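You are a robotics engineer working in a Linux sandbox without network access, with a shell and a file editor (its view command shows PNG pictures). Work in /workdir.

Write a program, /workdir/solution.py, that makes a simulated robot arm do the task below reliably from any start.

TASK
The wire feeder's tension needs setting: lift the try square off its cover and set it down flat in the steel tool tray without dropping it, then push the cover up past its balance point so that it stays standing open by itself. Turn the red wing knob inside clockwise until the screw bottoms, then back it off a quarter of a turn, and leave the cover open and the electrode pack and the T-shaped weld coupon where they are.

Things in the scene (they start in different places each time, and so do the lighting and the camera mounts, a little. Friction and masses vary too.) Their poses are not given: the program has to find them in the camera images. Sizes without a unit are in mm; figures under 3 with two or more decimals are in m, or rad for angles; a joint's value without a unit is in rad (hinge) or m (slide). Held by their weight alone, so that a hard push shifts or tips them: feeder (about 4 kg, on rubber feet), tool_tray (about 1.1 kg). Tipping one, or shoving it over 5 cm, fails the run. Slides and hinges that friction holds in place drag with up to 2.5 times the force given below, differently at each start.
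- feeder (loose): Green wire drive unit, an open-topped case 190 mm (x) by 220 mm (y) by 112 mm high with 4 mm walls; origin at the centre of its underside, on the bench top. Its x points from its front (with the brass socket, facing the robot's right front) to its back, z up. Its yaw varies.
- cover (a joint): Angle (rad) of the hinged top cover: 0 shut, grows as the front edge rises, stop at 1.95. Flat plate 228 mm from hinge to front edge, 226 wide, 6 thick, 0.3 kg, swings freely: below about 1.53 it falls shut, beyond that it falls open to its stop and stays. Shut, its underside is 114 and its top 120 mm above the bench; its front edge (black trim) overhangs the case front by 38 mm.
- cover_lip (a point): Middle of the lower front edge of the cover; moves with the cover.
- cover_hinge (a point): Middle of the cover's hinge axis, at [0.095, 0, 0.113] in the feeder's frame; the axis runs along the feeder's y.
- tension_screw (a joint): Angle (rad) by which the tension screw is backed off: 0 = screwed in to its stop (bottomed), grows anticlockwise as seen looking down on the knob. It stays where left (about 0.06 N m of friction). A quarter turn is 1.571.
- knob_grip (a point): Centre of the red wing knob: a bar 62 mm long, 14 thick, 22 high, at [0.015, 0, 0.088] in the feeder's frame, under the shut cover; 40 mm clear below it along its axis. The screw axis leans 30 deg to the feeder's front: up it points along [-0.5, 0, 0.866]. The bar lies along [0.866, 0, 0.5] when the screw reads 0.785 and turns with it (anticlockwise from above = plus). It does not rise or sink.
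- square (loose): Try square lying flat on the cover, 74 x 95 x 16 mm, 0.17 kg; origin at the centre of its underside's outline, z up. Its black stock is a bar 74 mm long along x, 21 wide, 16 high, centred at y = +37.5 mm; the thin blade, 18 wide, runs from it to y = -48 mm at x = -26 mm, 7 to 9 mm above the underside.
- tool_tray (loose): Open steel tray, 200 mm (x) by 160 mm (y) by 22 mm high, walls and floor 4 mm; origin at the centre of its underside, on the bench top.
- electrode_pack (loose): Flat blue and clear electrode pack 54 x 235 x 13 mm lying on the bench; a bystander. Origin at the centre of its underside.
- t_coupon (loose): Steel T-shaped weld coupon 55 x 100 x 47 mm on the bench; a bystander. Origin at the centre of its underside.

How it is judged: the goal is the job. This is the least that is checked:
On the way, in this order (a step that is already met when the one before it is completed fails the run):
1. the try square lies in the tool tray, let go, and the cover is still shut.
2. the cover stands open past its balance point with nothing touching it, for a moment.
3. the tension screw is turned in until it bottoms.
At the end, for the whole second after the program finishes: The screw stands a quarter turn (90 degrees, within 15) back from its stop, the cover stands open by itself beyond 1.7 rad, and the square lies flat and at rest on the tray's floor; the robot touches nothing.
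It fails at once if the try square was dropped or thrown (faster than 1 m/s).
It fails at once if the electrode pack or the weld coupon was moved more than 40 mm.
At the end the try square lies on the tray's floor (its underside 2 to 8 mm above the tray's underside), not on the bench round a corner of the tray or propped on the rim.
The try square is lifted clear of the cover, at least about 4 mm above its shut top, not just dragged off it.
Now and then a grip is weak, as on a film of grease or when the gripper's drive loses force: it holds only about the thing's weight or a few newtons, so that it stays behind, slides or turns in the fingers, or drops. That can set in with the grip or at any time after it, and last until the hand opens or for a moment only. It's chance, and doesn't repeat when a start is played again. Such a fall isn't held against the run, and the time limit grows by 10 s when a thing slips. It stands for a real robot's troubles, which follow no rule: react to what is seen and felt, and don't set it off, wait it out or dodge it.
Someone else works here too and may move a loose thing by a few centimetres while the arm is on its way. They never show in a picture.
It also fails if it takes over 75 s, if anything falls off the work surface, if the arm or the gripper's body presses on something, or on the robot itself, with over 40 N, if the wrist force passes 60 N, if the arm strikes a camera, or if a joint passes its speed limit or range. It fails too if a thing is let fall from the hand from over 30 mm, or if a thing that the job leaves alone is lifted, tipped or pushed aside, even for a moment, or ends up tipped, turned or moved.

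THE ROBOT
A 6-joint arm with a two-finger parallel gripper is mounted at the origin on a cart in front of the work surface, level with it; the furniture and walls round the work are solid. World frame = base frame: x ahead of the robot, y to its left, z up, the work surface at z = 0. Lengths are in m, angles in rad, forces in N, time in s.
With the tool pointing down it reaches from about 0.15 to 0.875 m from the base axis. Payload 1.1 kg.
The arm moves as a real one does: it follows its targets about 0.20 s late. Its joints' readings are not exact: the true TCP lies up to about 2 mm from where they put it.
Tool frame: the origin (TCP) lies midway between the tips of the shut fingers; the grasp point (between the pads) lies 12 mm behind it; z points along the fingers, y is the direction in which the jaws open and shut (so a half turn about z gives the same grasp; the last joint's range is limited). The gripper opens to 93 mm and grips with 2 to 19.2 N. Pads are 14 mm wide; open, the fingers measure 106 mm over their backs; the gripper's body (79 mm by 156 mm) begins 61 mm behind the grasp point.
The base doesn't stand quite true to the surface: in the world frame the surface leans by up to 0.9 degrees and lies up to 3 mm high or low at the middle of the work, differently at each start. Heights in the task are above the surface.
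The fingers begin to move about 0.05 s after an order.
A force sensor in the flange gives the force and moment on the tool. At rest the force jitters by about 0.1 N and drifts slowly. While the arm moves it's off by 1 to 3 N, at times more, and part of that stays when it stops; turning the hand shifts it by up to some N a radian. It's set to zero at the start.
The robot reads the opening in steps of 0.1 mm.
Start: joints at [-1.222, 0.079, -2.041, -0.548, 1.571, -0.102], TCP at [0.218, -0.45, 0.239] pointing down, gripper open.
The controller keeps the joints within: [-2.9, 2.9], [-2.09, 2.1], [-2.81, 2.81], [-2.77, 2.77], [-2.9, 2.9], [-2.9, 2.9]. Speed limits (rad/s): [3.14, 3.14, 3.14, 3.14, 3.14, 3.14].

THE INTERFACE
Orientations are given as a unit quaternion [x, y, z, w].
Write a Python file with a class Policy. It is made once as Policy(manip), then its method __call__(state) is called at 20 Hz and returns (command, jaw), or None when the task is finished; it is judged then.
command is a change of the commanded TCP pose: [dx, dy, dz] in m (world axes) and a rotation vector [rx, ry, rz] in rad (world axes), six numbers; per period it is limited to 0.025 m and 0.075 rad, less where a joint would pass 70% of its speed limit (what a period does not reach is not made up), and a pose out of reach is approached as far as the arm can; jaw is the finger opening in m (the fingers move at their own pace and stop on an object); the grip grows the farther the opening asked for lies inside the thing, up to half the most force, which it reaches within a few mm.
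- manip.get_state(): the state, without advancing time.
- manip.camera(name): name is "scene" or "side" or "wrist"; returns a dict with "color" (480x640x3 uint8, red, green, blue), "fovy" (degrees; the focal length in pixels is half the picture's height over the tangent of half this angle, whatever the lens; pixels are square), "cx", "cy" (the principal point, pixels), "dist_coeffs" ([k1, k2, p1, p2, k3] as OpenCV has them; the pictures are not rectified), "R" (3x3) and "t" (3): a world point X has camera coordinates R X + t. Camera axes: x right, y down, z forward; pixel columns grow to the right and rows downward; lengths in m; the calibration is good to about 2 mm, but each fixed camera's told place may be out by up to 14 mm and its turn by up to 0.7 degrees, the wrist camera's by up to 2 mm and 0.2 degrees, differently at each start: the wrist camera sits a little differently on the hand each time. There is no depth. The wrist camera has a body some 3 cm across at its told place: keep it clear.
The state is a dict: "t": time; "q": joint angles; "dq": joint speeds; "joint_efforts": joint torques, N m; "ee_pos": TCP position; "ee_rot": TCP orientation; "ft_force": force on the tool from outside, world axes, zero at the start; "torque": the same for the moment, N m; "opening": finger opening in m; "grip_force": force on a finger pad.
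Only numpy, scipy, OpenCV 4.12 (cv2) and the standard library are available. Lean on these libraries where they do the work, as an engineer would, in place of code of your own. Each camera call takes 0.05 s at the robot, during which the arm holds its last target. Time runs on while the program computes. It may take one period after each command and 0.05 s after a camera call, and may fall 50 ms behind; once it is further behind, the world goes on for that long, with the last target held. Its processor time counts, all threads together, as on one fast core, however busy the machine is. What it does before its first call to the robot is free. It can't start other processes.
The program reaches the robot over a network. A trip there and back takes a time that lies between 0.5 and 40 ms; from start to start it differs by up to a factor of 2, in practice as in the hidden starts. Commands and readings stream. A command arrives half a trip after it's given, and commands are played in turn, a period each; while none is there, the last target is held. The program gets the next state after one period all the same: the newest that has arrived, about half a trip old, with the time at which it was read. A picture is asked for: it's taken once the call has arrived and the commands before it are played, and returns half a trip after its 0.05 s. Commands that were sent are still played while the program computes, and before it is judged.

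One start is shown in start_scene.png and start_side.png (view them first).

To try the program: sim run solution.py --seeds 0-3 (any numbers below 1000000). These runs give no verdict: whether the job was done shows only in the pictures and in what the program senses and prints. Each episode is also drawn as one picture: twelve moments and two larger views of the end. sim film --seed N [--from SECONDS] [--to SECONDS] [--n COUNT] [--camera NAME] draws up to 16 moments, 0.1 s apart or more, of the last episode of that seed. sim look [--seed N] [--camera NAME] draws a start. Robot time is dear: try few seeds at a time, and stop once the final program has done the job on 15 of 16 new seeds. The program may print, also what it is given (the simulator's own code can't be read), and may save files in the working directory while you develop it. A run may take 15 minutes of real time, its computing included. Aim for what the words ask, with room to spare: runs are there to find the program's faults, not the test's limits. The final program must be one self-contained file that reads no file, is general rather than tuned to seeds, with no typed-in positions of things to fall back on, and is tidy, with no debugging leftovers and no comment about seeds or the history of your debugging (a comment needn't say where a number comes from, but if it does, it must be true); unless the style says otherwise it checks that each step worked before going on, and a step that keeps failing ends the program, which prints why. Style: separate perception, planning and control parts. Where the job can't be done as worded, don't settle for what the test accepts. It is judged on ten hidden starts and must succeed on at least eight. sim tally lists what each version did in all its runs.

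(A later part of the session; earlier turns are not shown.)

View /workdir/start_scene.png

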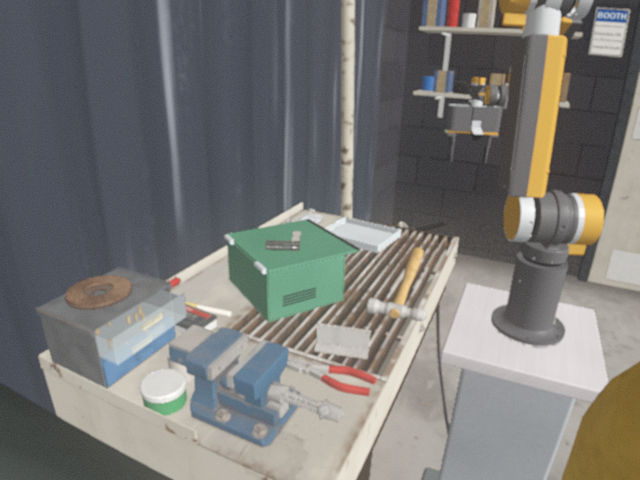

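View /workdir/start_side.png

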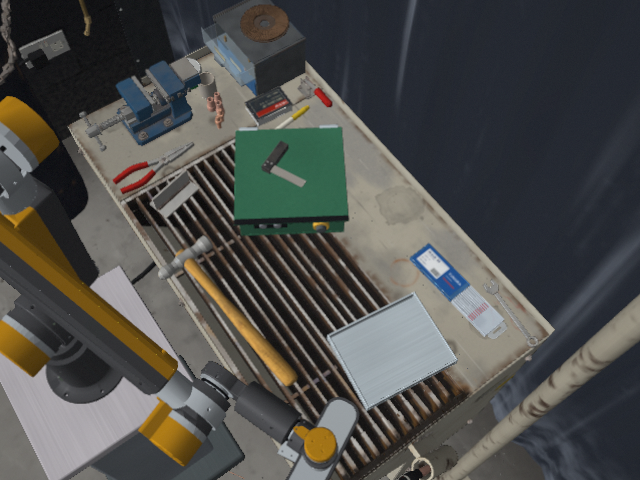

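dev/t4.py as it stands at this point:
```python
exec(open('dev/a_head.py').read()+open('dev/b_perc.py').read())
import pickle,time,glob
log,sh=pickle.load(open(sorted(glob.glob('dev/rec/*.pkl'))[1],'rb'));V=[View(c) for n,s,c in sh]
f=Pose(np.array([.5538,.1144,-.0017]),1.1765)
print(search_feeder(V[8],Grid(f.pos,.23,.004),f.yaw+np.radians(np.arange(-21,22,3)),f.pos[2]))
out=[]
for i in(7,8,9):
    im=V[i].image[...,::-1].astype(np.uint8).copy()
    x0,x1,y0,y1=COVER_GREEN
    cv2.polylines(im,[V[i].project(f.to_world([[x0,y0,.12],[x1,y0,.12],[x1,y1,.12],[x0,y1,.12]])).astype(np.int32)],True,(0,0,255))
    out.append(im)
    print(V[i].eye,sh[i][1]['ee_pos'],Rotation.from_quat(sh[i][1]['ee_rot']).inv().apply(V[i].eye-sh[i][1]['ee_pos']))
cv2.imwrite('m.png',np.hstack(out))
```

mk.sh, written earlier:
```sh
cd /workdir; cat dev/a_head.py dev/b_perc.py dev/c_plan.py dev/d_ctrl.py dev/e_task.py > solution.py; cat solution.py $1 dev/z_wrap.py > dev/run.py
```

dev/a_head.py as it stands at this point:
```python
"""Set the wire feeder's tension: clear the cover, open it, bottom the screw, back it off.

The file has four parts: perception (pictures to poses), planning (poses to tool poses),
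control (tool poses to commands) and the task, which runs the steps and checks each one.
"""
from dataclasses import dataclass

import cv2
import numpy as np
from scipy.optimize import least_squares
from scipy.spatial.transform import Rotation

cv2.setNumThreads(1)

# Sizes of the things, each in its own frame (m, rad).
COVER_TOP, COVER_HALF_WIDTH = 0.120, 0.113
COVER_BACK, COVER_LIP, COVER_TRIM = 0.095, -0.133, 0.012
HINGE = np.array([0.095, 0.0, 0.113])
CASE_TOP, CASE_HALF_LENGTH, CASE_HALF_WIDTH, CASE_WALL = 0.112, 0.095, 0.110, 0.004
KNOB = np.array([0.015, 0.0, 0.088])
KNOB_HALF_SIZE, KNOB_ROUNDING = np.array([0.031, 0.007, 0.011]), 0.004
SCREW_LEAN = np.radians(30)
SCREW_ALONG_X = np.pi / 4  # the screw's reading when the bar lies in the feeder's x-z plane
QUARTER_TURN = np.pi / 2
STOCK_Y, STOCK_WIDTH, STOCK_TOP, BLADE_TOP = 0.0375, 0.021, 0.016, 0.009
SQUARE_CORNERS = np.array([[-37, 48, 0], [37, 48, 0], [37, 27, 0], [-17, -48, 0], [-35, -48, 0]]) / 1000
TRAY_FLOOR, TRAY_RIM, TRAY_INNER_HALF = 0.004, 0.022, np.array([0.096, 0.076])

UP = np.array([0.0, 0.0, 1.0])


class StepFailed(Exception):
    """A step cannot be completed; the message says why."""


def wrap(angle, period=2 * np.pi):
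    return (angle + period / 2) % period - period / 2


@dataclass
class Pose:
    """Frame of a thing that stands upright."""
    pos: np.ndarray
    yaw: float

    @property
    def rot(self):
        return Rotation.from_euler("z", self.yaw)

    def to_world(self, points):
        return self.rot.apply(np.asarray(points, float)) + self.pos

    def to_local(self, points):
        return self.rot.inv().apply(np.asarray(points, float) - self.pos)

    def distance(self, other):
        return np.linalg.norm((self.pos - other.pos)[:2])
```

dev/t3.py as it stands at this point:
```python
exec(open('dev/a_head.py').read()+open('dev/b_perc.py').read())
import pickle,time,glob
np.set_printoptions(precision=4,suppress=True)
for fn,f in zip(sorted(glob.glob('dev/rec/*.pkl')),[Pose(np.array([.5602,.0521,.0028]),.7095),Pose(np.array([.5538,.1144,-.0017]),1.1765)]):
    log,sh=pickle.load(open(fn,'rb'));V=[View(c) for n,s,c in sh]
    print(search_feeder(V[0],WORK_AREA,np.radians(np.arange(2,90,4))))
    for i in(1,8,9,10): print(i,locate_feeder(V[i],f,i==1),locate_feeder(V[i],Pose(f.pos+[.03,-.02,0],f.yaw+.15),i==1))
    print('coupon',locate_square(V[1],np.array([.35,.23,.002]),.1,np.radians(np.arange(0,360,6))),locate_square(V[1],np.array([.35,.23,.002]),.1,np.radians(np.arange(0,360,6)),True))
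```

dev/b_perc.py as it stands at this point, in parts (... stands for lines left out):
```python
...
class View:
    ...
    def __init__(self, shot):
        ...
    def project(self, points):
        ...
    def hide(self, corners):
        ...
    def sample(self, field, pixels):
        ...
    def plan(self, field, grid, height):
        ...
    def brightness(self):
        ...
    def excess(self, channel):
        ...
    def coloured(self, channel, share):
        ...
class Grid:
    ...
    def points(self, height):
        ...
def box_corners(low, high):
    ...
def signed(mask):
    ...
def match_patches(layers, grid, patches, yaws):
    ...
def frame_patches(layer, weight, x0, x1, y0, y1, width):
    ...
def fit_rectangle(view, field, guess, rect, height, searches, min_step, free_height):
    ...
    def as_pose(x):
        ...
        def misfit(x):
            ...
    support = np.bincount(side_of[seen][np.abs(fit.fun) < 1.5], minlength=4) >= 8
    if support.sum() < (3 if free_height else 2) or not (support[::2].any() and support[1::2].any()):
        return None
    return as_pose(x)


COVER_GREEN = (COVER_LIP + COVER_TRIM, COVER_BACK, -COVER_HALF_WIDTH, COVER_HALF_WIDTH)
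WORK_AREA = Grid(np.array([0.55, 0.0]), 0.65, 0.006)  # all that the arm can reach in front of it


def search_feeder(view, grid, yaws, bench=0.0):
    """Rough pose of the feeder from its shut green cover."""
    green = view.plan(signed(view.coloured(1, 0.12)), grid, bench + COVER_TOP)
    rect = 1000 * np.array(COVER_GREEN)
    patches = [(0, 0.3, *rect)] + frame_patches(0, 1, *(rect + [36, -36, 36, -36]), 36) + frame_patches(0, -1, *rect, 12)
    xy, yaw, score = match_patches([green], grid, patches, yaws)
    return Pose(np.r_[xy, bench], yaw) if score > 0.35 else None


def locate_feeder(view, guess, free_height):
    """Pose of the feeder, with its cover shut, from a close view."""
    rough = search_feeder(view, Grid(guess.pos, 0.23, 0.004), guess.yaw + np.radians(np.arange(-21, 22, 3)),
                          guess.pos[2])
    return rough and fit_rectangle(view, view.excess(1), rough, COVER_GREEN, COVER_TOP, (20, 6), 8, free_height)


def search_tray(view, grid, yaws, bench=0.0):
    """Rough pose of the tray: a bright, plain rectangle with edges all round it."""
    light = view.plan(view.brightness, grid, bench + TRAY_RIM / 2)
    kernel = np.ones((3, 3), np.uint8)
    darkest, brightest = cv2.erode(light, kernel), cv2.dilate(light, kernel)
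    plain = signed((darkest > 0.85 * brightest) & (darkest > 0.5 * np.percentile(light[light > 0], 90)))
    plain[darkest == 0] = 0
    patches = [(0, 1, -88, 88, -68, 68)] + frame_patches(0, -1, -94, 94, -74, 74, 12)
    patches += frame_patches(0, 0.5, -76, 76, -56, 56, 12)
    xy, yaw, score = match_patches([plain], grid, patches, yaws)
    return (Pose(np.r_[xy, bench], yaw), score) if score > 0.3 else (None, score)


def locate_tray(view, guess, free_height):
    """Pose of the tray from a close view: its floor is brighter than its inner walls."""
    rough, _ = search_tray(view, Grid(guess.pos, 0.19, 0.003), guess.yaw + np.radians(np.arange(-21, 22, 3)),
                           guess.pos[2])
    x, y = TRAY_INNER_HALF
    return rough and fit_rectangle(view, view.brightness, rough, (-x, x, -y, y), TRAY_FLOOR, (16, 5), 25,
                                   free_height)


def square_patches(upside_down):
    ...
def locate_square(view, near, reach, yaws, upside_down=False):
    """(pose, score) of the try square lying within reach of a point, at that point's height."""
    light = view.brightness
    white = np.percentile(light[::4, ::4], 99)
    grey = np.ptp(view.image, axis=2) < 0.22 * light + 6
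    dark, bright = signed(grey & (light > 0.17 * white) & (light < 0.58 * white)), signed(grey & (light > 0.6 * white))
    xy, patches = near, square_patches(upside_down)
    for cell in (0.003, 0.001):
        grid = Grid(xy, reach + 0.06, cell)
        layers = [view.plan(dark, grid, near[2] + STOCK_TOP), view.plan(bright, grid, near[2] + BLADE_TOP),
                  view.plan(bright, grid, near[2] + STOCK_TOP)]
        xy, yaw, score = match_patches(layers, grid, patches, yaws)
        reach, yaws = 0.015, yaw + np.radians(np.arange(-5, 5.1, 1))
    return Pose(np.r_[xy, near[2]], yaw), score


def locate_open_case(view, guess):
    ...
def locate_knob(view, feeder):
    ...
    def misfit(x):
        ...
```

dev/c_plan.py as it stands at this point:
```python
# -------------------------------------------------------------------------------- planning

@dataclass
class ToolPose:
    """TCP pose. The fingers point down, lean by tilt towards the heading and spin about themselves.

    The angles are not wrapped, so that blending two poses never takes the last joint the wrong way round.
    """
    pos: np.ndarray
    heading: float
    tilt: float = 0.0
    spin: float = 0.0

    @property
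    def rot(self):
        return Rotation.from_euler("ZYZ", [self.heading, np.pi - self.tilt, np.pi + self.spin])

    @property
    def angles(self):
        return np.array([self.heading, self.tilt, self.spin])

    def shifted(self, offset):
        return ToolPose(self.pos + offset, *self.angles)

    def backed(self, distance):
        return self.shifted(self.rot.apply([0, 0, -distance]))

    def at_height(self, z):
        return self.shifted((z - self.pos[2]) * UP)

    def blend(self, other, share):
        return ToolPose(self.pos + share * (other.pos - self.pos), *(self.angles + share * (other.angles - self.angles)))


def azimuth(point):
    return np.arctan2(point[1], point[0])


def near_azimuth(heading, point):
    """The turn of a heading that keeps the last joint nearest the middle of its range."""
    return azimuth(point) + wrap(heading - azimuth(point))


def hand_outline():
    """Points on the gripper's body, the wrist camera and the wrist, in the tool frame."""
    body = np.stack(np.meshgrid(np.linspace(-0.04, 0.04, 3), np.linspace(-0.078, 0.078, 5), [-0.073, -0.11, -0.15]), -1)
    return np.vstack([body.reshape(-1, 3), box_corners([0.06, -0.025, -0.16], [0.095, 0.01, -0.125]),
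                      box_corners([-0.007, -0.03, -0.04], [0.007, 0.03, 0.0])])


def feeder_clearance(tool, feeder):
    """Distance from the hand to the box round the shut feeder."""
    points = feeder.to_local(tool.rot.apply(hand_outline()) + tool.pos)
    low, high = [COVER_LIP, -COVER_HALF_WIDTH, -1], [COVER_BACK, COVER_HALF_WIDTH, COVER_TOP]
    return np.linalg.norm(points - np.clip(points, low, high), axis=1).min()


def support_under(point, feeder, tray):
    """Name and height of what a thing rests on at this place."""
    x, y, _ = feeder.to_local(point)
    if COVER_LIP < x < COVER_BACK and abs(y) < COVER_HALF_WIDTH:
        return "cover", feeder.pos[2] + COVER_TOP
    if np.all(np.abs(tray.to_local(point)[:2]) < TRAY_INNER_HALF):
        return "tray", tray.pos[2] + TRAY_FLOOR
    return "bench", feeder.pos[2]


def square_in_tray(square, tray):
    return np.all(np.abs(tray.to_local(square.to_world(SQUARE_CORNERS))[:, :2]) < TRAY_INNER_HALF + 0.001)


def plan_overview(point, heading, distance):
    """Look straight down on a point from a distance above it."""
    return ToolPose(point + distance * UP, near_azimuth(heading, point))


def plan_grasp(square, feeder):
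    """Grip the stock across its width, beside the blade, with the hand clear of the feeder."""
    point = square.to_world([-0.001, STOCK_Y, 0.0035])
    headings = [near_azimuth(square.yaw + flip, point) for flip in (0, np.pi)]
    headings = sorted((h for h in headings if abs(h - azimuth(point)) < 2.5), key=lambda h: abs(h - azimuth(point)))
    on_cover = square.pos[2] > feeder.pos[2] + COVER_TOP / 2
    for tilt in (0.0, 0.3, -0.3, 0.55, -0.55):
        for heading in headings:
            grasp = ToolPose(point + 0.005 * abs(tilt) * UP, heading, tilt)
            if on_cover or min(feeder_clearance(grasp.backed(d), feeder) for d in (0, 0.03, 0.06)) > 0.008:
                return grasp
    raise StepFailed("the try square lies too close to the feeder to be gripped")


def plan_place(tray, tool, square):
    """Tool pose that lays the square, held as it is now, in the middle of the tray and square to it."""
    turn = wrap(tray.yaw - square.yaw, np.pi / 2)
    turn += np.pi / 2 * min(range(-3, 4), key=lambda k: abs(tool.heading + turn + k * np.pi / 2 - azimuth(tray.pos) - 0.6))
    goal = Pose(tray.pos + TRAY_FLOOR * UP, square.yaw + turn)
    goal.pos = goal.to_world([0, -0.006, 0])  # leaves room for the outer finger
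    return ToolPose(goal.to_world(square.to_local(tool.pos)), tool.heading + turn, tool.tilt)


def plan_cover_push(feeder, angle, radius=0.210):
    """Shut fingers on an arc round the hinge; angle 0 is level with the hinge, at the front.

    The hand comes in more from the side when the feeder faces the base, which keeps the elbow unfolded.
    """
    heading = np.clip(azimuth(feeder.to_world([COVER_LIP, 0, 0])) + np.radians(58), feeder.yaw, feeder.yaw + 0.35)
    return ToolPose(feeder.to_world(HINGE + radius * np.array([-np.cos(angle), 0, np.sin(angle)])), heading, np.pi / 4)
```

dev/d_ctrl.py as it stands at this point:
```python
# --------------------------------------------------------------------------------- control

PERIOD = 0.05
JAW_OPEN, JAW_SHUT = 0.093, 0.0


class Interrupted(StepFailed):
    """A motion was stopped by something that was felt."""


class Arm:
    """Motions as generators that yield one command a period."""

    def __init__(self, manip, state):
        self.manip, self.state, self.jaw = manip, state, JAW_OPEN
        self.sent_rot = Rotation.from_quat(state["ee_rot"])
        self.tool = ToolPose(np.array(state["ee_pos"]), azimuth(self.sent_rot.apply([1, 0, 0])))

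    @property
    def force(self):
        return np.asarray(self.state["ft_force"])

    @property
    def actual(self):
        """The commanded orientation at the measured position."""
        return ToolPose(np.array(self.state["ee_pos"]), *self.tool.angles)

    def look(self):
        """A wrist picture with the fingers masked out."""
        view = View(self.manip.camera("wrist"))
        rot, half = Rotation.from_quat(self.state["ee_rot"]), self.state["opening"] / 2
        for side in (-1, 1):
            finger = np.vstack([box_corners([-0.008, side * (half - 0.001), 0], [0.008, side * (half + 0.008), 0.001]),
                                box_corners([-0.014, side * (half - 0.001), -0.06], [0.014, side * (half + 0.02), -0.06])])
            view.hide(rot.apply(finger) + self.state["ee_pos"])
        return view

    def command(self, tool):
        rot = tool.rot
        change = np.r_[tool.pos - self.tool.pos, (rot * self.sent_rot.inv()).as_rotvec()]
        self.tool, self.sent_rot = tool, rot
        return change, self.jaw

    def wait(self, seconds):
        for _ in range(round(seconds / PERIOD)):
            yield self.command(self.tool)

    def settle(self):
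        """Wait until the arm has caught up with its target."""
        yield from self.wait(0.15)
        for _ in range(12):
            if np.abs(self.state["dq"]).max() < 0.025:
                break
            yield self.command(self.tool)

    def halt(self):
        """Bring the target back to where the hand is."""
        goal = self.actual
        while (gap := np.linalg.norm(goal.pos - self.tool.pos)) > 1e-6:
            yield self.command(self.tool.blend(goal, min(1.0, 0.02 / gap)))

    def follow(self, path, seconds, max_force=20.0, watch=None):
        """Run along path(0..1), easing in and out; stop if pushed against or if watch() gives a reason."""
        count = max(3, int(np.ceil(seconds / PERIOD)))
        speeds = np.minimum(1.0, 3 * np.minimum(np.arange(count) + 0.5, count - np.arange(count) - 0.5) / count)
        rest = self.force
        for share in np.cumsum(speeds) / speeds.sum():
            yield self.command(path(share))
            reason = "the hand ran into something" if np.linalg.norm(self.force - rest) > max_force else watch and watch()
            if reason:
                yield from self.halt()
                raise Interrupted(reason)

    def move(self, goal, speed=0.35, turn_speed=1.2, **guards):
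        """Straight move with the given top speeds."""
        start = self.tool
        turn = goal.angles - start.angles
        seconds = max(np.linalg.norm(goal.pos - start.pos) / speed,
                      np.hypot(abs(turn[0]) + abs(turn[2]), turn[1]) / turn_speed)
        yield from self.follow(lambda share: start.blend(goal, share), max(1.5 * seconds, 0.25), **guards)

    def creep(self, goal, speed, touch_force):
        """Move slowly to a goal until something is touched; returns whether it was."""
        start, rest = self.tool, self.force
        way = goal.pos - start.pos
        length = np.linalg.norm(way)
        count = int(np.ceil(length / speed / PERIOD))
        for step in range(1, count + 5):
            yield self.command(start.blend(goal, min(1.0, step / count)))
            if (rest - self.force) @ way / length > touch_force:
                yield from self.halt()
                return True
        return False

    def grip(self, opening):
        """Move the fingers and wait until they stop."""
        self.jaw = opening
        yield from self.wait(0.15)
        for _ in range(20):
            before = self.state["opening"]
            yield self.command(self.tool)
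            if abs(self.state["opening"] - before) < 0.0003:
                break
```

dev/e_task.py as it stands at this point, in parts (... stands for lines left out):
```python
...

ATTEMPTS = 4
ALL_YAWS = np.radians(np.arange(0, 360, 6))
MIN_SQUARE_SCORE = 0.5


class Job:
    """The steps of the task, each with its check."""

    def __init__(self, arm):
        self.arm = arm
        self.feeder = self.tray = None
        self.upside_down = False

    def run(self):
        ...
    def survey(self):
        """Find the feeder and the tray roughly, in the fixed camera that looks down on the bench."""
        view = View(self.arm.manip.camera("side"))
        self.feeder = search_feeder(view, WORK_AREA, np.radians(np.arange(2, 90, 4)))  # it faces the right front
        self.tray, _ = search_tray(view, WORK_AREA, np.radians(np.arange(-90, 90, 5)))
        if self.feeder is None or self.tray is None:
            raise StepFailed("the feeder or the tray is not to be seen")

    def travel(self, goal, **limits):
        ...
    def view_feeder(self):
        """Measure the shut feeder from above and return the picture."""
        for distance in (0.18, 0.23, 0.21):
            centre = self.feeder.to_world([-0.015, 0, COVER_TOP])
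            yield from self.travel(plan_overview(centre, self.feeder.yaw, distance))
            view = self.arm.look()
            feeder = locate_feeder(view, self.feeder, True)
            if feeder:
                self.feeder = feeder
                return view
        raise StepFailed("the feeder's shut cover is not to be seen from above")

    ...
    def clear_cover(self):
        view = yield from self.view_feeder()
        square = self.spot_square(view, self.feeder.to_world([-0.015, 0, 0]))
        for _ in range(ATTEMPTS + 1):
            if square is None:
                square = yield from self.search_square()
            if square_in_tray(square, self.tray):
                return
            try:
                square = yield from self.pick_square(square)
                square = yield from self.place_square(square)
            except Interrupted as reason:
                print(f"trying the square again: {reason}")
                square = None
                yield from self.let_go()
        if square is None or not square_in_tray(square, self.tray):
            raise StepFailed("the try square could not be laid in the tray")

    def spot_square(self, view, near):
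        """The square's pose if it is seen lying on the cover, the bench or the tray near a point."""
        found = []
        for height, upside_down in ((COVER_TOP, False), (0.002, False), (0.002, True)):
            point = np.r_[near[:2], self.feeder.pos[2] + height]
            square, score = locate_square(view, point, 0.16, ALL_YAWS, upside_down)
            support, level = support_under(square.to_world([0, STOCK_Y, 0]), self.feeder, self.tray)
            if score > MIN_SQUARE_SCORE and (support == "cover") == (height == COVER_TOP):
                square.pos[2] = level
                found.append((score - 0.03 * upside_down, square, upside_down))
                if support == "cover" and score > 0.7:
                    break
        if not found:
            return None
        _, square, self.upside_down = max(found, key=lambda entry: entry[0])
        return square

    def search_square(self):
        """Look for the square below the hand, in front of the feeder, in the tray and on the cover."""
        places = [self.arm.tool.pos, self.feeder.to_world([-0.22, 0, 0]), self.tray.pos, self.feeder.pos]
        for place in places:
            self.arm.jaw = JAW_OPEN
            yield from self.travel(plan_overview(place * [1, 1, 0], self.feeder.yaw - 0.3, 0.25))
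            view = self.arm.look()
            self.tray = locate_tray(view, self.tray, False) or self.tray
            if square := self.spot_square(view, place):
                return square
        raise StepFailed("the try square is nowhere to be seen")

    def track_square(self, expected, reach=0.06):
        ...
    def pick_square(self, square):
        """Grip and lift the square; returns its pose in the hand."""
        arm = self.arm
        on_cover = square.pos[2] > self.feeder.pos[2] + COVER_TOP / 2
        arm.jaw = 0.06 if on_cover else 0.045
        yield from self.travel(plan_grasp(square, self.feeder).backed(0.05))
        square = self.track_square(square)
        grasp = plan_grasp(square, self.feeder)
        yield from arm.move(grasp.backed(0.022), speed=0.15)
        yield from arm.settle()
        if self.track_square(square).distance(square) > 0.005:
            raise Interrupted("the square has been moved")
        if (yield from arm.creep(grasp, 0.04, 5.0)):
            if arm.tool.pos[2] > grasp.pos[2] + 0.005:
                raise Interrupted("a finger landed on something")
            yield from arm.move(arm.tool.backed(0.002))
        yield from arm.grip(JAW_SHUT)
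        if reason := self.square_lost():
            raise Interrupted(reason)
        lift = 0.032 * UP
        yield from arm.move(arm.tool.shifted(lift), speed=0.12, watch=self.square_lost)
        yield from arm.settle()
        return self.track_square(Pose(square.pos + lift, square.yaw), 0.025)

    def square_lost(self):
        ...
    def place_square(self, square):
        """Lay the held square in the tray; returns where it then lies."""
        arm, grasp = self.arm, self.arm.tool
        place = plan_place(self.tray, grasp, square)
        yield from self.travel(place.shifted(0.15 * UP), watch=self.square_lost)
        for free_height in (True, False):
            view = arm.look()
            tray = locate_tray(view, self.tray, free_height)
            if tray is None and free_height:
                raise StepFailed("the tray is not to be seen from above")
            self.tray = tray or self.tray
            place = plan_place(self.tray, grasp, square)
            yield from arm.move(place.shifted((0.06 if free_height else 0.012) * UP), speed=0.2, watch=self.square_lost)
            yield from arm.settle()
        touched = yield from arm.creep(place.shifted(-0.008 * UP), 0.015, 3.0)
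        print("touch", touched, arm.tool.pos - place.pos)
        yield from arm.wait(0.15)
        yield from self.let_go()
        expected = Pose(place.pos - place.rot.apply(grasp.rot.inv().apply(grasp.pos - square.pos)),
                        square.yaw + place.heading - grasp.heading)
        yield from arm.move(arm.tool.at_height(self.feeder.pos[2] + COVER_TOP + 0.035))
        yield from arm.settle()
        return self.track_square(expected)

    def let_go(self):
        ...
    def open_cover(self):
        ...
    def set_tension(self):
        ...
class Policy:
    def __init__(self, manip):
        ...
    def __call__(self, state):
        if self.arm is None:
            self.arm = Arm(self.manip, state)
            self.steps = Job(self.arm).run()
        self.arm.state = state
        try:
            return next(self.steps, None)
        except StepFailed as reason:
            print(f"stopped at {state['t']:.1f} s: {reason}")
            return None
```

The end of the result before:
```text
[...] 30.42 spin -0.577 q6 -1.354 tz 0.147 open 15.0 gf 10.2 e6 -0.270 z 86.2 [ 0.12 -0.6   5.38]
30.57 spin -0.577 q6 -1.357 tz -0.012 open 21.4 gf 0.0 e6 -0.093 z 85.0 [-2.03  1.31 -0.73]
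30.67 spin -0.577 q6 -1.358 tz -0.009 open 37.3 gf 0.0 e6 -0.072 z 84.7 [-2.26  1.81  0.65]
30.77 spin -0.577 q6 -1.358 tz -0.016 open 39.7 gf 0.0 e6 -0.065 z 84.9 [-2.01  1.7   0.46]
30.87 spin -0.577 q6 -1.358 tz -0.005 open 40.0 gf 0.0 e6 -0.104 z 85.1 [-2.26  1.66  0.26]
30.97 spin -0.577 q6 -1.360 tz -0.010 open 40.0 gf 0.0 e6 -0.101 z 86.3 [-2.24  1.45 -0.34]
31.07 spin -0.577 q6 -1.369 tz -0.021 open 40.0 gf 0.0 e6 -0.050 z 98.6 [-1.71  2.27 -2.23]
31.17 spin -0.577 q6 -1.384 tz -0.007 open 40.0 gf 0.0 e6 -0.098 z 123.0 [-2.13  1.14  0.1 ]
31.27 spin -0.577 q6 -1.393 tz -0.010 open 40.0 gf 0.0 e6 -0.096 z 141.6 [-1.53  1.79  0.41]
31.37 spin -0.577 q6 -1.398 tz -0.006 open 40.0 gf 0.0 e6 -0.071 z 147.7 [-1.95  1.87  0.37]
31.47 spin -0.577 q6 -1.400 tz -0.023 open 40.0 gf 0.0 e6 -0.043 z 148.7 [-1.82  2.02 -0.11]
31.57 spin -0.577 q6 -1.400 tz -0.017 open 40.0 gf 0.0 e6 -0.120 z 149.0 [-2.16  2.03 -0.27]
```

```bash
cd /workdir; sed -i 's/-0.133, 0.012/-0.133, 0.010/' dev/a_head.py; cat >> dev/t4.py <<'E'
v=V[8];print(v.image[225:295:4,200].astype(int))
g=Grid(f.pos,.23,.004);green=v.plan(signed(v.coloured(1,.12)),g,.118)
cv2.imwrite('m.png',np.hstack([cv2.resize((green*120+128).astype(np.uint8),(480,480),interpolation=0),v.coloured(1,.12).astype(np.uint8)*255]))
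E
python3 dev/t4.py
```

View /workdir/m.png

```text
Pose(pos=array([ 0.54350198,  0.09485644, -0.0017    ]), yaw=np.float64(1.1765))
[ 0.54406511 -0.33372723  0.29511547] [ 0.46841562 -0.33777079  0.152625  ] [ 0.07556129 -0.00738654 -0.14240317]
[ 0.4597618  -0.09296871  0.31360772] [ 0.48504318 -0.05216353  0.15953605] [ 0.07555948 -0.0073855  -0.14240264]
[ 0.4593957  -0.09236598  0.2290525 ] [ 0.48480235 -0.05134014  0.07505914] [ 0.07556101 -0.0073853  -0.14240282]
[[ 85 186 129]
 [ 84 188 129]
 [ 84 189 131]
 [ 27  20  24]
 [ 37  37  38]
 [ 37  39  37]
 [ 37  40  38]
 [ 36  38  36]
 [ 26  23  26]
 [ 37  67  48]
 [ 44  92  63]
 [ 43  93  65]
 [ 43  92  64]
 [ 43  93  61]
 [ 76 174 119]
 [229 213 185]
 [193 167 136]
 [178 145 113]]
```

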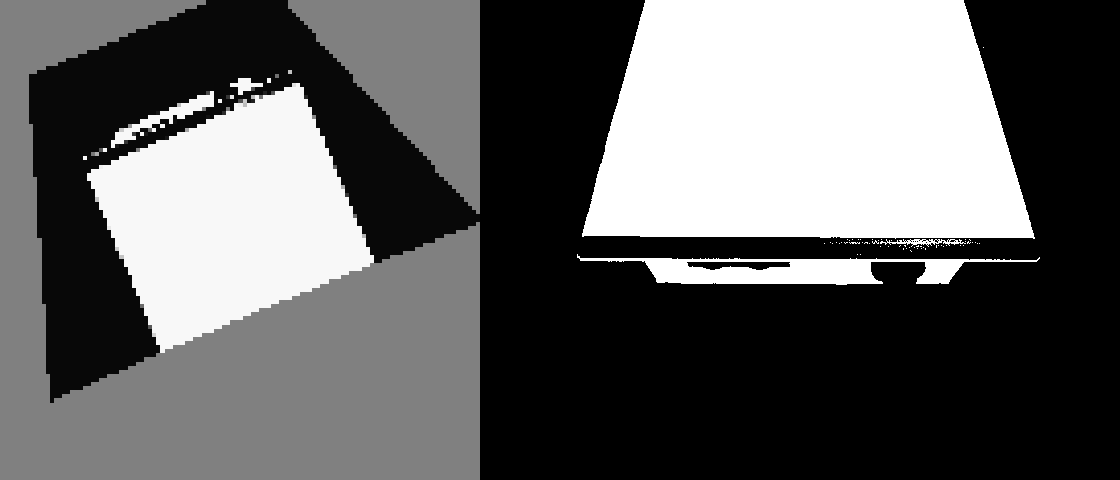

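```bash
cd /workdir; python3 - <<'E'
p='dev/b_perc.py';s=open(p).read()
s=s.replace('''WORK_AREA = Grid(np.array([0.55, 0.0]), 0.65, 0.006)  # all that the arm can reach in front of it

''','''WORK_AREA = Grid(np.array([0.65, 0.0]), 0.65, 0.006)  # what the arm can reach in front of it


def cover_top_mask(view):
    """The green that faces up; the case's walls are darker."""
    green, level = view.coloured(1, 0.12), view.image[..., 1]
    return green & (level > 0.62 * np.median(level[green])) if green.any() else green

''')
s=s.replace("signed(view.coloured(1, 0.12)), grid, bench + COVER_TOP","signed(cover_top_mask(view)), grid, bench + COVER_TOP")
s=s.replace("""    patches = [(0, 0.3, *rect)] + frame_patches(0, 1, *(rect + [36, -36, 36, -36]), 36) + frame_patches(0, -1, *rect, 12)
""","""    patches = [(0, 0.5, *rect)] + frame_patches(0, 1, *(rect + [12, -12, 12, -12]), 12)
    patches += frame_patches(0, -1, *rect, 12)
""")
s=s.replace('''def search_tray(''','''def lip_in_place(view, feeder):
    """Whether the border between the cover's green and its trim is where the pose puts it."""
    x, y = np.meshgrid(COVER_GREEN[0] + np.array([0.006, -0.004]), np.linspace(-0.06, 0.06, 25))
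    points = feeder.to_world(np.c_[x.ravel(), y.ravel(), np.full(x.size, COVER_TOP)])
    green = np.nan_to_num(view.sample(signed(cover_top_mask(view)), view.project(points).reshape(-1, 2, 2)))
    behind, ahead = green.mean(axis=0)
    return behind > 0.5 and ahead < -0.5


def search_tray(''')
s=s.replace("return (Pose(np.r_[xy, bench], yaw), score) if score > 0.3 else (None, score)","return Pose(np.r_[xy, bench], yaw) if score > 0.3 else None").replace("rough, _ = search_tray","rough = search_tray")
s=s.replace("""                           guess.pos[2])
    x, y = TRAY""","""                        guess.pos[2])
    x, y = TRAY""")
s=s.replace("""    dark, bright = signed(grey & (light > 0.17 * white) & (light < 0.58 * white)), signed(grey & (light > 0.6 * white))
""","""    dark = signed(grey & (light > 0.17 * white) & (light < 0.58 * white))
    bright = signed(grey & (light > 0.6 * white))
""")
open(p,'w').write(s)

p='dev/c_plan.py';s=open(p).read()
a=s.index('def hand_outline');b=s.index('def support_under')
s=s[:a]+'''def hand_outline():
    """Points on the fingers, the gripper's body and the wrist camera, in the tool frame."""
    fingers = np.meshgrid([-0.01, 0.01], [-0.032, 0.032], [0.0, -0.035])
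    body = np.meshgrid([-0.04, 0, 0.04], np.linspace(-0.078, 0.078, 5), [-0.073, -0.11, -0.15])
    camera = np.meshgrid([0.06, 0.095], [-0.025, 0.01], [-0.16, -0.125])
    return np.vstack([np.stack(part, axis=-1).reshape(-1, 3) for part in (fingers, body, camera)])


def feeder_clearance(points, feeder):
    """Least distance from some points to the shut feeder's case and cover."""
    local = feeder.to_local(points)
    boxes = (([-CASE_HALF_LENGTH, -CASE_HALF_WIDTH, -1], [CASE_HALF_LENGTH, CASE_HALF_WIDTH, CASE_TOP]),
             ([COVER_LIP, -COVER_HALF_WIDTH, COVER_TOP - 0.04], [COVER_BACK, COVER_HALF_WIDTH, COVER_TOP]))
    return min(np.linalg.norm(local - np.clip(local, *box), axis=1).min() for box in boxes)


def travel_height(feeder):
    """TCP height at which the fingers, and the square in them, pass over the shut feeder."""
    return feeder.pos[2] + COVER_TOP + 0.035


'''+s[b:]
a=s.index('def plan_grasp');b=s.index('def plan_cover_push')
s=s[:a]+'''def plan_grasp(square, feeder):
    """Grip the stock across its width, beside the blade, leaning if need be to keep clear of the feeder."""
    point = square.to_world([-0.001, STOCK_Y, GRASP_HEIGHT])
    headings = sorted((near_azimuth(square.yaw + flip, point) for flip in (0, np.pi)),
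                      key=lambda heading: abs(heading - azimuth(point)))
    if square.pos[2] > feeder.pos[2] + COVER_TOP / 2:
        return ToolPose(point, headings[0])
    for tilt in (0.0, 0.3, -0.3, 0.55, -0.55):
        for heading in headings:
            grasp = ToolPose(point + 0.005 * abs(tilt) * UP, heading, tilt)
            hover = grasp.backed(HOVER)
            way = [grasp, grasp.shifted(LIFT * UP)] + [hover.shifted(z * UP) for z in np.arange(0, 0.11, 0.025)]
            hand = np.vstack([tool.rot.apply(hand_outline()) + tool.pos for tool in way])
            if abs(heading - azimuth(point)) < 2.5 and feeder_clearance(hand, feeder) > 0.006:
                return grasp
    raise StepFailed("the try square lies too close to the feeder to be gripped")


def plan_sidestep(tool, square, feeder):
    """Level shift after which the hand and the square in it can rise past the cover's overhang."""
    points = np.vstack([tool.rot.apply(hand_outline()) + tool.pos, square.to_world(SQUARE_CORNERS)])
    points = points[points[:, 2] < feeder.pos[2] + COVER_TOP] * [1, 1, 0] + (feeder.pos[2] + COVER_TOP) * UP
    away = (square.pos - feeder.pos) * [1, 1, 0]
    for distance in np.arange(0, 0.1, 0.01):
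        shift = distance * away / (np.linalg.norm(away) + 1e-9)
        if not len(points) or feeder_clearance(points + shift, feeder) > 0.012:
            break
    return shift


def plan_place(tray, tool, square):
    """(tool pose, square pose) with the square, held as it is now, lying squarely in the middle of the tray."""
    turns = wrap(tray.yaw - square.yaw, np.pi / 2) + np.pi / 2 * np.arange(-4, 5)
    turn = min(turns, key=lambda t: abs(tool.heading + t - azimuth(tray.pos) - 0.4))
    goal = Pose(tray.pos + TRAY_FLOOR * UP, square.yaw + turn)
    goal.pos = goal.to_world([0, -0.006, 0])  # leaves room for the outer finger
    return ToolPose(goal.to_world(square.to_local(tool.pos)), tool.heading + turn, tool.tilt), goal


'''+s[b:]
s=s.replace('''def azimuth(''','''GRASP_HEIGHT, HOVER, LIFT = 0.0035, 0.05, 0.035
PUSH_START, PUSH_END = -0.19, 1.66  # from under the lip to beyond the balance point
KNOB_TILT = SCREW_LEAN - np.radians(7)  # on the screw's very axis the gripper's body would graze the front wall


def azimuth(''',1)
s=s.replace('''    def at_height(''','''    def spun(self, spin):
        return ToolPose(self.pos, self.heading, self.tilt, spin)

    def at_height(''')
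s=s.replace('''        return ToolPose(self.pos + share * (other.pos - self.pos), *(self.angles + share * (other.angles - self.angles)))''','''        angles = self.angles + share * (other.angles - self.angles)
        return ToolPose(self.pos + share * (other.pos - self.pos), *angles)''')
s=s.replace('''    return ToolPose(feeder.to_world(HINGE + radius * np.array([-np.cos(angle), 0, np.sin(angle)])), heading, np.pi / 4)
''','''    tip = HINGE + radius * np.array([-np.cos(angle), 0, np.sin(angle)])
    return ToolPose(feeder.to_world(tip), heading, np.pi / 4)


def push_angle(feeder, point):
    x, _, z = feeder.to_local(point) - HINGE
    return np.arctan2(z, -x)


def plan_knob_grip(feeder, centre, spin=0.0):
    """Fingertips a little below the middle of the bar. More spin turns the screw in."""
    return ToolPose(centre, feeder.yaw, KNOB_TILT, spin).backed(-0.003)


def plan_knob_spin(screw, first_turn, spin_range):
    """Spin at which the jaws lie along the bar and can, if possible, go on to turn it as wanted."""
    low, high = spin_range
    spins = np.arange(low + (SCREW_ALONG_X - screw - low) % np.pi, high, np.pi)
    return min(spins, key=lambda spin: (not low < spin + first_turn < high, spin))
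''')
open(p,'w').write(s)

p='dev/d_ctrl.py';s=open(p).read()
s=s.replace("JAW_OPEN, JAW_SHUT = 0.093, 0.0","JAW_OPEN, JAW_AJAR, JAW_SHUT = 0.093, 0.045, 0.0\nLAST_JOINT_RANGE = 2.8")
s=s.replace('''    @property
    def actual(self):
        """The commanded orientation at the measured position."""
        return ToolPose(np.array(self.state["ee_pos"]), *self.tool.angles)
''','''    @property
    def twist(self):
        """Moment on the tool that opposes more spin."""
        return -np.asarray(self.state["torque"]) @ self.tool.rot.apply(UP)

    @property
    def opening(self):
        return self.state["opening"]

    @property
    def spin_range(self):
        """The spins that the last joint allows from the present pose, with the arm at rest."""
        return self.tool.spin - self.state["q"][5] + np.array([-LAST_JOINT_RANGE, LAST_JOINT_RANGE])
''')
s=s.replace('goal = self.actual','goal = ToolPose(np.array(self.state["ee_pos"]), *self.tool.angles)')
s=s.replace('half = Rotation.from_quat(self.state["ee_rot"]), self.state["opening"] / 2','half = Rotation.from_quat(self.state["ee_rot"]), self.opening / 2')
s=s.replace('''            finger = np.vstack([box_corners([-0.008, side * (half - 0.001), 0], [0.008, side * (half + 0.008), 0.001]),
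                                box_corners([-0.014, side * (half - 0.001), -0.06], [0.014, side * (half + 0.02), -0.06])])
            view.hide(rot.apply(finger) + self.state["ee_pos"])''','''            tip = box_corners([-0.008, half - 0.001, 0], [0.008, half + 0.008, 0.001])
            root = box_corners([-0.016, half - 0.001, -0.06], [0.016, half + 0.018, -0.06])
            view.hide(rot.apply(np.vstack([tip, root]) * [1, side, 1]) + self.state["ee_pos"])''')
s=s.replace('before = self.state["opening"]','before = self.opening').replace('abs(self.state["opening"] - before)','abs(self.opening - before)')
s=s.replace('''            reason = "the hand ran into something" if np.linalg.norm(self.force - rest) > max_force else watch and watch()
''','''            pushed = np.linalg.norm(self.force - rest) > max_force
            reason = "the hand ran into something" if pushed else watch and watch()
''')
s=s.replace('''    def grip(''','''    def spin_until(self, spin, speed, done):
        """Spin steadily up to a limit until done() holds; returns whether it did."""
        for value in np.r_[np.arange(self.tool.spin, spin, speed * PERIOD), [spin] * 5]:
            yield self.command(self.tool.spun(value))
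            if done():
                return True
        return False

    def grip(''')
s=s.replace('"""A motion was stopped by something that was felt."""','"""Something unexpected was felt or seen; the step may be tried again."""')
open(p,'w').write(s)
E
cat > dev/e_task.py <<'E'
# ------------------------------------------------------------------------------------ task

ATTEMPTS = 5
ALL_YAWS = np.radians(np.arange(0, 360, 6))
SQUARE_FOUND, SQUARE_TRACKED = 0.52, 0.4  # least template scores; the fingers hide part of a tracked square
FIRM_GRIP = 5.0  # N on a pad
STOP_TWIST = 0.27  # N m, well above the screw's greatest friction
STOP_OVERRUN = 0.45  # rad that the hand may turn past a stop, while the bar pries the jaws apart
SCREW_TOLERANCE = np.radians(5)


class Job:
    """The steps of the task, each with its check."""

    def __init__(self, arm):
        self.arm = arm
        self.feeder = self.tray = None
        self.upside_down = False

    def run(self):
        self.survey()
        yield from self.clear_cover()
        yield from self.open_cover()
        yield from self.set_tension()
        if self.upside_down:
            print("the try square turned over when it fell and lies upside down in the tray")

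    def survey(self):
        """Find the feeder and the tray roughly, in the fixed camera that looks down on the bench."""
        for _ in range(ATTEMPTS):
            view = View(self.arm.manip.camera("side"))
            self.feeder = search_feeder(view, WORK_AREA, np.radians(np.arange(2, 90, 4)))  # it faces right front
            self.tray = search_tray(view, WORK_AREA, np.radians(np.arange(-90, 90, 5)))
            if self.feeder and self.tray:
                return
        raise StepFailed("the feeder or the tray is not to be seen")

    def travel(self, goal, **guards):
        """Go to a pose by way of the travel height."""
        arm, safe = self.arm, travel_height(self.feeder)
        if arm.tool.pos[2] < safe - 0.005:
            yield from arm.move(arm.tool.at_height(safe), **guards)
        yield from arm.move(goal.at_height(max(safe, goal.pos[2])), **guards)
        if goal.pos[2] < safe:
            yield from arm.move(goal, speed=0.25, **guards)
        yield from arm.settle()

    def view_feeder(self):
        """Measure the shut feeder from above and return the picture."""
        self.arm.jaw = JAW_OPEN
        for distance in (0.19, 0.25, 0.22):
            centre = self.feeder.to_world([-0.015, 0, COVER_TOP])
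            yield from self.travel(plan_overview(centre, self.feeder.yaw, distance))
            view = self.arm.look()
            if feeder := locate_feeder(view, self.feeder, True):
                self.feeder = feeder
                return view
        raise StepFailed("the feeder's shut cover is not to be seen from above")

    # The try square

    def clear_cover(self):
        """Move the square until it is seen lying wholly inside the tray."""
        view = yield from self.view_feeder()
        square = self.spot_square(view, self.feeder.pos) or (yield from self.search_square())
        for _ in range(ATTEMPTS):
            try:
                square = yield from self.pick_square(square)
                square = yield from self.place_square(square)
            except Interrupted as reason:
                print(f"looking for the square again: {reason}")
                yield from self.put_down()
                square = yield from self.search_square()
            if square_in_tray(square, self.tray):
                return
        raise StepFailed("the try square could not be laid in the tray")

    def spot_square(self, view, near):
        """The square's pose if it is seen lying on the cover, the bench or the tray near a point."""
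        found = []
        for on_cover, upside_down in ((True, False), (False, False), (False, True)):
            point = np.r_[near[:2], self.feeder.pos[2] + on_cover * COVER_TOP]
            square, score = locate_square(view, point, 0.16, ALL_YAWS, upside_down)
            support, square.pos[2] = support_under(square.to_world([0, STOCK_Y, 0]), self.feeder, self.tray)
            if score > SQUARE_FOUND and (support == "cover") == on_cover:
                found.append((score - 0.02 * upside_down, square, upside_down))
                if on_cover and score > 0.7:
                    break
        if not found:
            return None
        _, square, self.upside_down = max(found, key=lambda entry: entry[0])
        return square

    def search_square(self):
        """Look for the square below the hand, in front of the feeder, in the tray and on the cover."""
        self.arm.jaw = JAW_OPEN
        for place in (self.arm.tool.pos, self.feeder.to_world([-0.24, 0, 0]), self.tray.pos, self.feeder.pos):
            level = support_under(place, self.feeder, self.tray)[1]
            yield from self.travel(plan_overview(np.r_[place[:2], level], azimuth(place) + 0.6, 0.21))
            view = self.arm.look()
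            if self.tray.distance(place) < 0.15:
                self.tray = locate_tray(view, self.tray, True) or self.tray
            if self.feeder.distance(place) < 0.12:
                self.feeder = locate_feeder(view, self.feeder, False) or self.feeder
            if square := self.spot_square(view, place):
                return square
        raise StepFailed("the try square is nowhere to be seen")

    def track_square(self, view, expected, reach=0.06):
        """Find the square again near a known pose."""
        yaws = expected.yaw + np.radians(np.arange(-30, 31, 5))
        square, score = locate_square(view, expected.pos, reach, yaws, self.upside_down)
        if score < SQUARE_TRACKED:
            raise Interrupted("it is not where it was expected")
        return square

    def square_lost(self):
        return "it is not between the fingers" if abs(self.arm.opening - STOCK_WIDTH) > 0.005 else None

    def pick_square(self, square):
        """Grip and lift the square; returns its pose in the hand."""
        arm = self.arm
        on_cover = square.pos[2] > self.feeder.pos[2] + COVER_TOP / 2
        arm.jaw = 0.06 if on_cover else JAW_AJAR
        yield from self.travel(plan_grasp(square, self.feeder).backed(HOVER))
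        for _ in range(ATTEMPTS):
            seen = self.track_square(arm.look(), square)
            ready = arm.tool.pos[2] < square.pos[2] + 0.04 and seen.distance(square.pos) < 0.003
            square, grasp = seen, plan_grasp(seen, self.feeder)
            if ready:
                break
            yield from arm.move(grasp.backed(0.025), speed=0.15)
            yield from arm.settle()
        if (yield from arm.creep(grasp, 0.03, 4.0)):
            yield from arm.move(arm.tool.backed(0.002))
        if self.track_square(arm.look(), square).distance(square.pos) > 0.008:
            raise Interrupted("it has been moved")
        yield from arm.grip(JAW_SHUT)
        yield from arm.move(arm.tool.shifted(LIFT * UP), speed=0.1, watch=self.square_lost)
        yield from arm.settle()
        if arm.state["grip_force"] < FIRM_GRIP:
            raise Interrupted("the grip on it is weak")
        square = self.track_square(arm.look(), Pose(square.pos + arm.tool.pos - grasp.pos, square.yaw), 0.025)
        shift = plan_sidestep(arm.tool, square, self.feeder)
        if shift.any():
            yield from arm.move(arm.tool.shifted(shift), speed=0.15, watch=self.square_lost)
        return Pose(square.pos + shift, square.yaw)

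    def place_square(self, square):
        """Lay the held square in the tray, looking at the tray on the way down; returns where it then lies."""
        arm, grasp = self.arm, self.arm.tool
        for height in (0.15, 0.22, 0.28):
            place, _ = plan_place(self.tray, grasp, square)
            yield from self.travel(place.shifted(height * UP), watch=self.square_lost)
            if tray := locate_tray(arm.look(), self.tray, True):
                break
        else:
            raise StepFailed("the tray is not to be seen from above")
        for height in (0.06, 0.025):
            self.tray = tray
            place, _ = plan_place(tray, grasp, square)
            yield from arm.move(place.shifted(height * UP), speed=0.2, watch=self.square_lost)
            yield from arm.settle()
            tray = locate_tray(arm.look(), tray, False) or tray
        self.tray = tray
        place, expected = plan_place(tray, grasp, square)
        yield from arm.move(place.shifted(0.025 * UP), speed=0.1, watch=self.square_lost)
        yield from self.lower_until_resting(place.pos[2])
        yield from self.let_go()
        yield from self.travel(arm.tool.at_height(travel_height(self.feeder)))
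        view = arm.look()
        self.tray = locate_tray(view, tray, False) or tray
        return self.track_square(view, expected)

    def lower_until_resting(self, height):
        """Lower the square until it is felt to rest; one that hangs askew touches early and is pressed level."""
        arm = self.arm
        yield from arm.creep(arm.tool.at_height(height + 0.007), 0.03, 3.0)
        for _ in range(2):
            yield from arm.creep(arm.tool.at_height(height - 0.01), 0.012, 3.0)
            if arm.tool.pos[2] < height + 0.004:
                break

    def let_go(self):
        yield from self.arm.grip(max(JAW_AJAR, self.arm.jaw))
        yield from self.arm.move(self.arm.tool.backed(HOVER), speed=0.2)

    def put_down(self):
        """Empty the hand without dropping what it may still hold."""
        arm = self.arm
        if arm.jaw == JAW_SHUT and arm.opening > STOCK_WIDTH / 2:
            height = support_under(arm.tool.pos, self.feeder, self.tray)[1] + GRASP_HEIGHT
            yield from arm.creep(arm.tool.at_height(min(arm.tool.pos[2], height + 0.035)), 0.06, 5.0)
            yield from self.lower_until_resting(height)
        yield from self.let_go()

    # The cover

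    def open_cover(self):
        """Push the cover over its balance point. It rests only shut or wide open, so seeing the knob is the check."""
        for attempt in range(ATTEMPTS):
            if attempt:
                yield from self.view_feeder()
            try:
                yield from self.push_cover()
            except Interrupted as reason:
                print(f"trying the cover again: {reason}")
                yield from self.leave_cover()
                continue
            self.arm.jaw = JAW_AJAR
            if (yield from self.view_knob()):
                return
            print("trying the cover again: it is still shut")
        raise StepFailed("the cover could not be opened")

    def push_cover(self):
        arm = self.arm
        arm.jaw = JAW_SHUT
        yield from self.travel(plan_cover_push(self.feeder, 0.0, 0.27).shifted(0.1 * UP))
        feeder = locate_feeder(arm.look(), self.feeder, False)
        if feeder is None:
            raise Interrupted("it is not where it was expected")
        self.feeder = feeder
        yield from arm.move(plan_cover_push(feeder, -0.14, 0.27), speed=0.2, max_force=10)
        yield from arm.settle()
        if not lip_in_place(arm.look(), feeder):
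            raise Interrupted("the feeder has been moved")
        yield from arm.move(plan_cover_push(feeder, PUSH_START), speed=0.1, max_force=10)
        yield from arm.follow(lambda share: plan_cover_push(feeder, PUSH_START + share * (PUSH_END - PUSH_START)),
                              4.0, max_force=12)
        yield from arm.settle()

    def leave_cover(self):
        """Let a raised cover down again and back out from under the lip."""
        arm, feeder = self.arm, self.feeder
        angle = push_angle(feeder, arm.tool.pos)
        if angle > PUSH_START and np.linalg.norm(feeder.to_local(arm.tool.pos) - HINGE) < 0.22:
            yield from arm.follow(lambda share: plan_cover_push(feeder, angle + share * (PUSH_START - angle)),
                                  0.5 + 2 * (angle - PUSH_START))
        outward = max(0.0, feeder.to_local(arm.tool.pos)[0] - COVER_LIP + 0.06)
        yield from arm.move(arm.tool.shifted(feeder.rot.apply([-outward, 0, 0])), speed=0.15)

    # The screw

    def view_knob(self):
        """From above the open case: (knob centre, screw reading modulo a half turn), or None."""
        arm = self.arm
        for distance in (0.10, 0.14):
            yield from arm.move(plan_knob_grip(self.feeder, self.feeder.to_world(KNOB)).backed(distance))
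            yield from arm.settle()
            view = arm.look()
            if knob := locate_knob(view, self.feeder):
                guess = Pose(self.feeder.pos + knob[0] - self.feeder.to_world(KNOB), self.feeder.yaw)
                self.feeder = locate_open_case(view, guess) or guess
                return locate_knob(view, self.feeder)
        return None

    def set_tension(self):
        """Bottom the screw and back it off, with as many fresh grips as it takes."""
        bottomed = False
        for _ in range(2 * ATTEMPTS):
            knob = yield from self.view_knob()
            if knob is None:
                raise StepFailed("the knob is not to be seen")
            centre, screw = knob[0], unfold_screw(knob[1])
            if bottomed and abs(screw - QUARTER_TURN) < SCREW_TOLERANCE:
                print(f"done: the screw stands {np.degrees(screw):.0f} degrees back from its stop")
                return
            try:
                turn = screw - QUARTER_TURN if bottomed else screw + STOP_OVERRUN
                spin_range = self.arm.spin_range
                spin = plan_knob_spin(screw, turn, spin_range)
                free_twist = yield from self.grip_knob(centre, spin)
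                stop = spin + screw
                if not bottomed:
                    stop = yield from self.turn_in(stop, spin_range[1], free_twist)
                    bottomed = stop is not None
                if bottomed:
                    yield from self.back_off(stop, spin_range)
            except Interrupted as reason:
                print(f"gripping the knob again: {reason}")
            yield from self.let_go()
        raise StepFailed("the screw could not be set" if bottomed else "the screw does not bottom")

    def grip_knob(self, centre, spin):
        """Close the jaws across the bar; returns the twist that the sensor reads with nothing held."""
        arm = self.arm
        grip = plan_knob_grip(self.feeder, centre, spin)
        for distance, speed in ((0.045, 0.25), (0.0, 0.08)):
            yield from arm.move(grip.backed(distance), speed=speed, max_force=10)
            yield from arm.settle()
            knob = locate_knob(arm.look(), self.feeder)
            if knob is None or np.linalg.norm(knob[0] - centre) > 0.004:
                raise Interrupted("it is not where it was expected")
        free_twist = arm.twist
        yield from arm.grip(JAW_SHUT)
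        if abs(arm.opening - 2 * KNOB_HALF_SIZE[1]) > 0.003:
            raise Interrupted("the bar does not lie flat between the fingers")
        return free_twist

    def knob_slipping(self):
        return "the bar has turned in the fingers" if abs(self.arm.opening - 2 * KNOB_HALF_SIZE[1]) > 0.005 else None

    def turn_in(self, stop, max_spin, free_twist):
        """Turn clockwise, feeling for the stop at each half turn where the bar's direction allows one.

        Returns the spin that matches the stop, or None if the wrist runs out of range first.
        """
        arm = self.arm
        while stop + STOP_OVERRUN < max_spin:
            if arm.tool.spin < stop - 0.1:
                yield from arm.move(arm.tool.spun(stop - 0.1), watch=self.knob_slipping)
            if (yield from arm.spin_until(stop + STOP_OVERRUN, 0.4, lambda: arm.twist - free_twist > STOP_TWIST)):
                yield from arm.wait(0.25)
                knob = locate_knob(arm.look(), self.feeder)
                if knob and abs(wrap(knob[1], np.pi)) > 0.2:
                    raise Interrupted("it is held back short of its stop")
                return stop
            if reason := self.knob_slipping():
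                raise Interrupted(reason)
            stop += np.pi
        yield from arm.move(arm.tool.spun(max(arm.tool.spin, min(stop - 0.3, max_spin))), watch=self.knob_slipping)
        yield from arm.settle()
        return None

    def back_off(self, stop, spin_range):
        """Turn to a quarter turn from the stop, then make up what the bar lags behind the fingers."""
        arm = self.arm
        spin = stop - QUARTER_TURN
        for _ in range(3):
            yield from arm.move(arm.tool.spun(np.clip(spin, *spin_range)))
            yield from arm.settle()
            if reason := self.knob_slipping():
                raise Interrupted(reason)
            knob = locate_knob(arm.look(), self.feeder)
            error = wrap(knob[1] - QUARTER_TURN, np.pi) if knob else 0.0
            if abs(error) < SCREW_TOLERANCE / 3:
                return
            spin += error


class Policy:
    def __init__(self, manip):
        self.manip = manip
        self.arm = self.steps = None

    def __call__(self, state):
        if self.arm is None:
            self.arm = Arm(self.manip, state)
            self.steps = Job(self.arm).run()
        self.arm.state = state
        try:
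            return next(self.steps, None)
        except StepFailed as reason:
            print(f"stopped at {state['t']:.1f} s: {reason}")
            return None
E
python3 - <<'E'
p='/workdir/dev/a_head.py';s=open(p).read()
s=s.replace('''    def distance(self, other):
        return np.linalg.norm((self.pos - other.pos)[:2])''','''    def distance(self, point):
        return np.linalg.norm((self.pos - point)[:2])''')
open(p,'w').write(s)
p='/workdir/dev/c_plan.py';s=open(p).read()
s=s.replace('''def plan_knob_spin(''','''def unfold_screw(reading):
    """Turn to the next place where the stop can be, from a reading modulo a half turn; slightly negative just past one."""
    return (reading + 0.25) % np.pi - 0.25


def plan_knob_spin(''')
open(p,'w').write(s)
p='/workdir/dev/e_task.py';s=open(p).read()
s=s.replace('''        for distance in (0.10, 0.14):
            yield from arm.move(plan_knob_grip(self.feeder, self.feeder.to_world(KNOB)).backed(distance))
''','''        for distance in (0.10, 0.14):
            yield from arm.move(plan_knob_grip(self.feeder, self.feeder.to_world(KNOB)).backed(distance))
''')
open(p,'w').write(s)
E
sed -i 's/tr,_=/tr=/' dev/t1.py; python3 dev/t3.py | head -12; sh dev/mk.sh; sim run dev/run.py --seeds 0-3
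```

```text
Pose(pos=array([0.5467, 0.0564, 0.    ]), yaw=np.float64(0.7330382858376184))
1 Pose(pos=array([0.5602, 0.052 , 0.0028]), yaw=np.float64(0.7099085896971591)) Pose(pos=array([0.5602, 0.0521, 0.0028]), yaw=np.float64(0.7098482311741636))
8 Pose(pos=array([0.5612, 0.0533, 0.0028]), yaw=np.float64(0.7069156176020349)) Pose(pos=array([0.5612, 0.0533, 0.0028]), yaw=np.float64(0.7068687211335629))
9 None None
10 Pose(pos=array([0.5791, 0.0768, 0.0028]), yaw=np.float64(0.7104154343302602)) Pose(pos=array([0.5791, 0.0768, 0.0028]), yaw=np.float64(0.709964995322887))
coupon (Pose(pos=array([0.3317, 0.2823, 0.002 ]), yaw=np.float64(3.3161255787892263)), 0.44110684394836425) (Pose(pos=array([0.3486, 0.2083, 0.002 ]), yaw=np.float64(3.4033920413889427)), 0.43315629959106444)
Pose(pos=array([0.5553, 0.1045, 0.    ]), yaw=np.float64(1.1519173063162575))
1 Pose(pos=array([ 0.5539,  0.1144, -0.0016]), yaw=np.float64(1.1767576192718932)) Pose(pos=array([ 0.5539,  0.1144, -0.0017]), yaw=np.float64(1.17684812908122))
8 Pose(pos=array([ 0.5547,  0.1173, -0.0017]), yaw=np.float64(1.171659761344686)) Pose(pos=array([ 0.5547,  0.1173, -0.0017]), yaw=np.float64(1.1716521168943734))
9 None None
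10 Pose(pos=array([ 0.5538,  0.1142, -0.0017]), yaw=np.float64(1.174629480932873)) Pose(pos=array([ 0.5539,  0.1143, -0.0017]), yaw=np.float64(1.1745120680869658))
coupon (Pose(pos=array([0.3267, 0.2798, 0.002 ]), yaw=np.float64(3.5081117965086026)), 0.35107710361480715) (Pose(pos=array([0.3499, 0.2064, 0.002 ]), yaw=np.float64(3.4033920413889427)), 0.3433141469955444)
seed 0: ran (37.59 s, 0.38 s of it while the program computed)
  peaks (forces smoothed over 0.04 s; joint_speed as a share of its limit): {'wrist_N': 6.77, 'joint_speed': 0.38}
  printed:
    done: the screw stands 90 degrees back from its stop
    /workdir/dev/rec/1799217393635583859.pkl
seed 1: ran (37.07 s, 0.17 s of it while the program computed)
  peaks (forces smoothed over 0.04 s; joint_speed as a share of its limit): {'wrist_N': 9.3, 'joint_speed': 0.38}
  printed:
    done: the screw stands 90 degrees back from its stop
    /workdir/dev/rec/1799217398392413054.pkl
seed 2: ran (37.32 s, 0.18 s of it while the program computed)
  peaks (forces smoothed over 0.04 s; joint_speed as a share of its limit): {'wrist_N': 6.22, 'joint_speed': 0.38}; upsets: ['tool_tray was moved 19 mm at 8.6 s']
  printed:
    done: the screw stands 90 degrees back from its stop
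    /workdir/dev/rec/1799217397214126568.pkl
seed 3: ran (41.87 s, 0.19 s of it while the program computed)
  peaks (forces smoothed over 0.04 s; joint_speed as a share of its limit): {'wrist_N': 6.57, 'joint_speed': 0.39}; upsets: ['tool_tray was moved 25 mm at 13.8 s']
  printed:
    looking for the square again: it is not between the fingers
    done: the screw stands 90 degrees back from its stop
    /workdir/dev/rec/1799217408431212847.pkl
seed 0 drawn, picture: /workdir/pics/film_9_0.png
seed 1 drawn, picture: /workdir/pics/film_9_1.png
seed 2 drawn, picture: /workdir/pics/film_9_2.png
seed 3 drawn, picture: /workdir/pics/film_9_3.png
4 run
```

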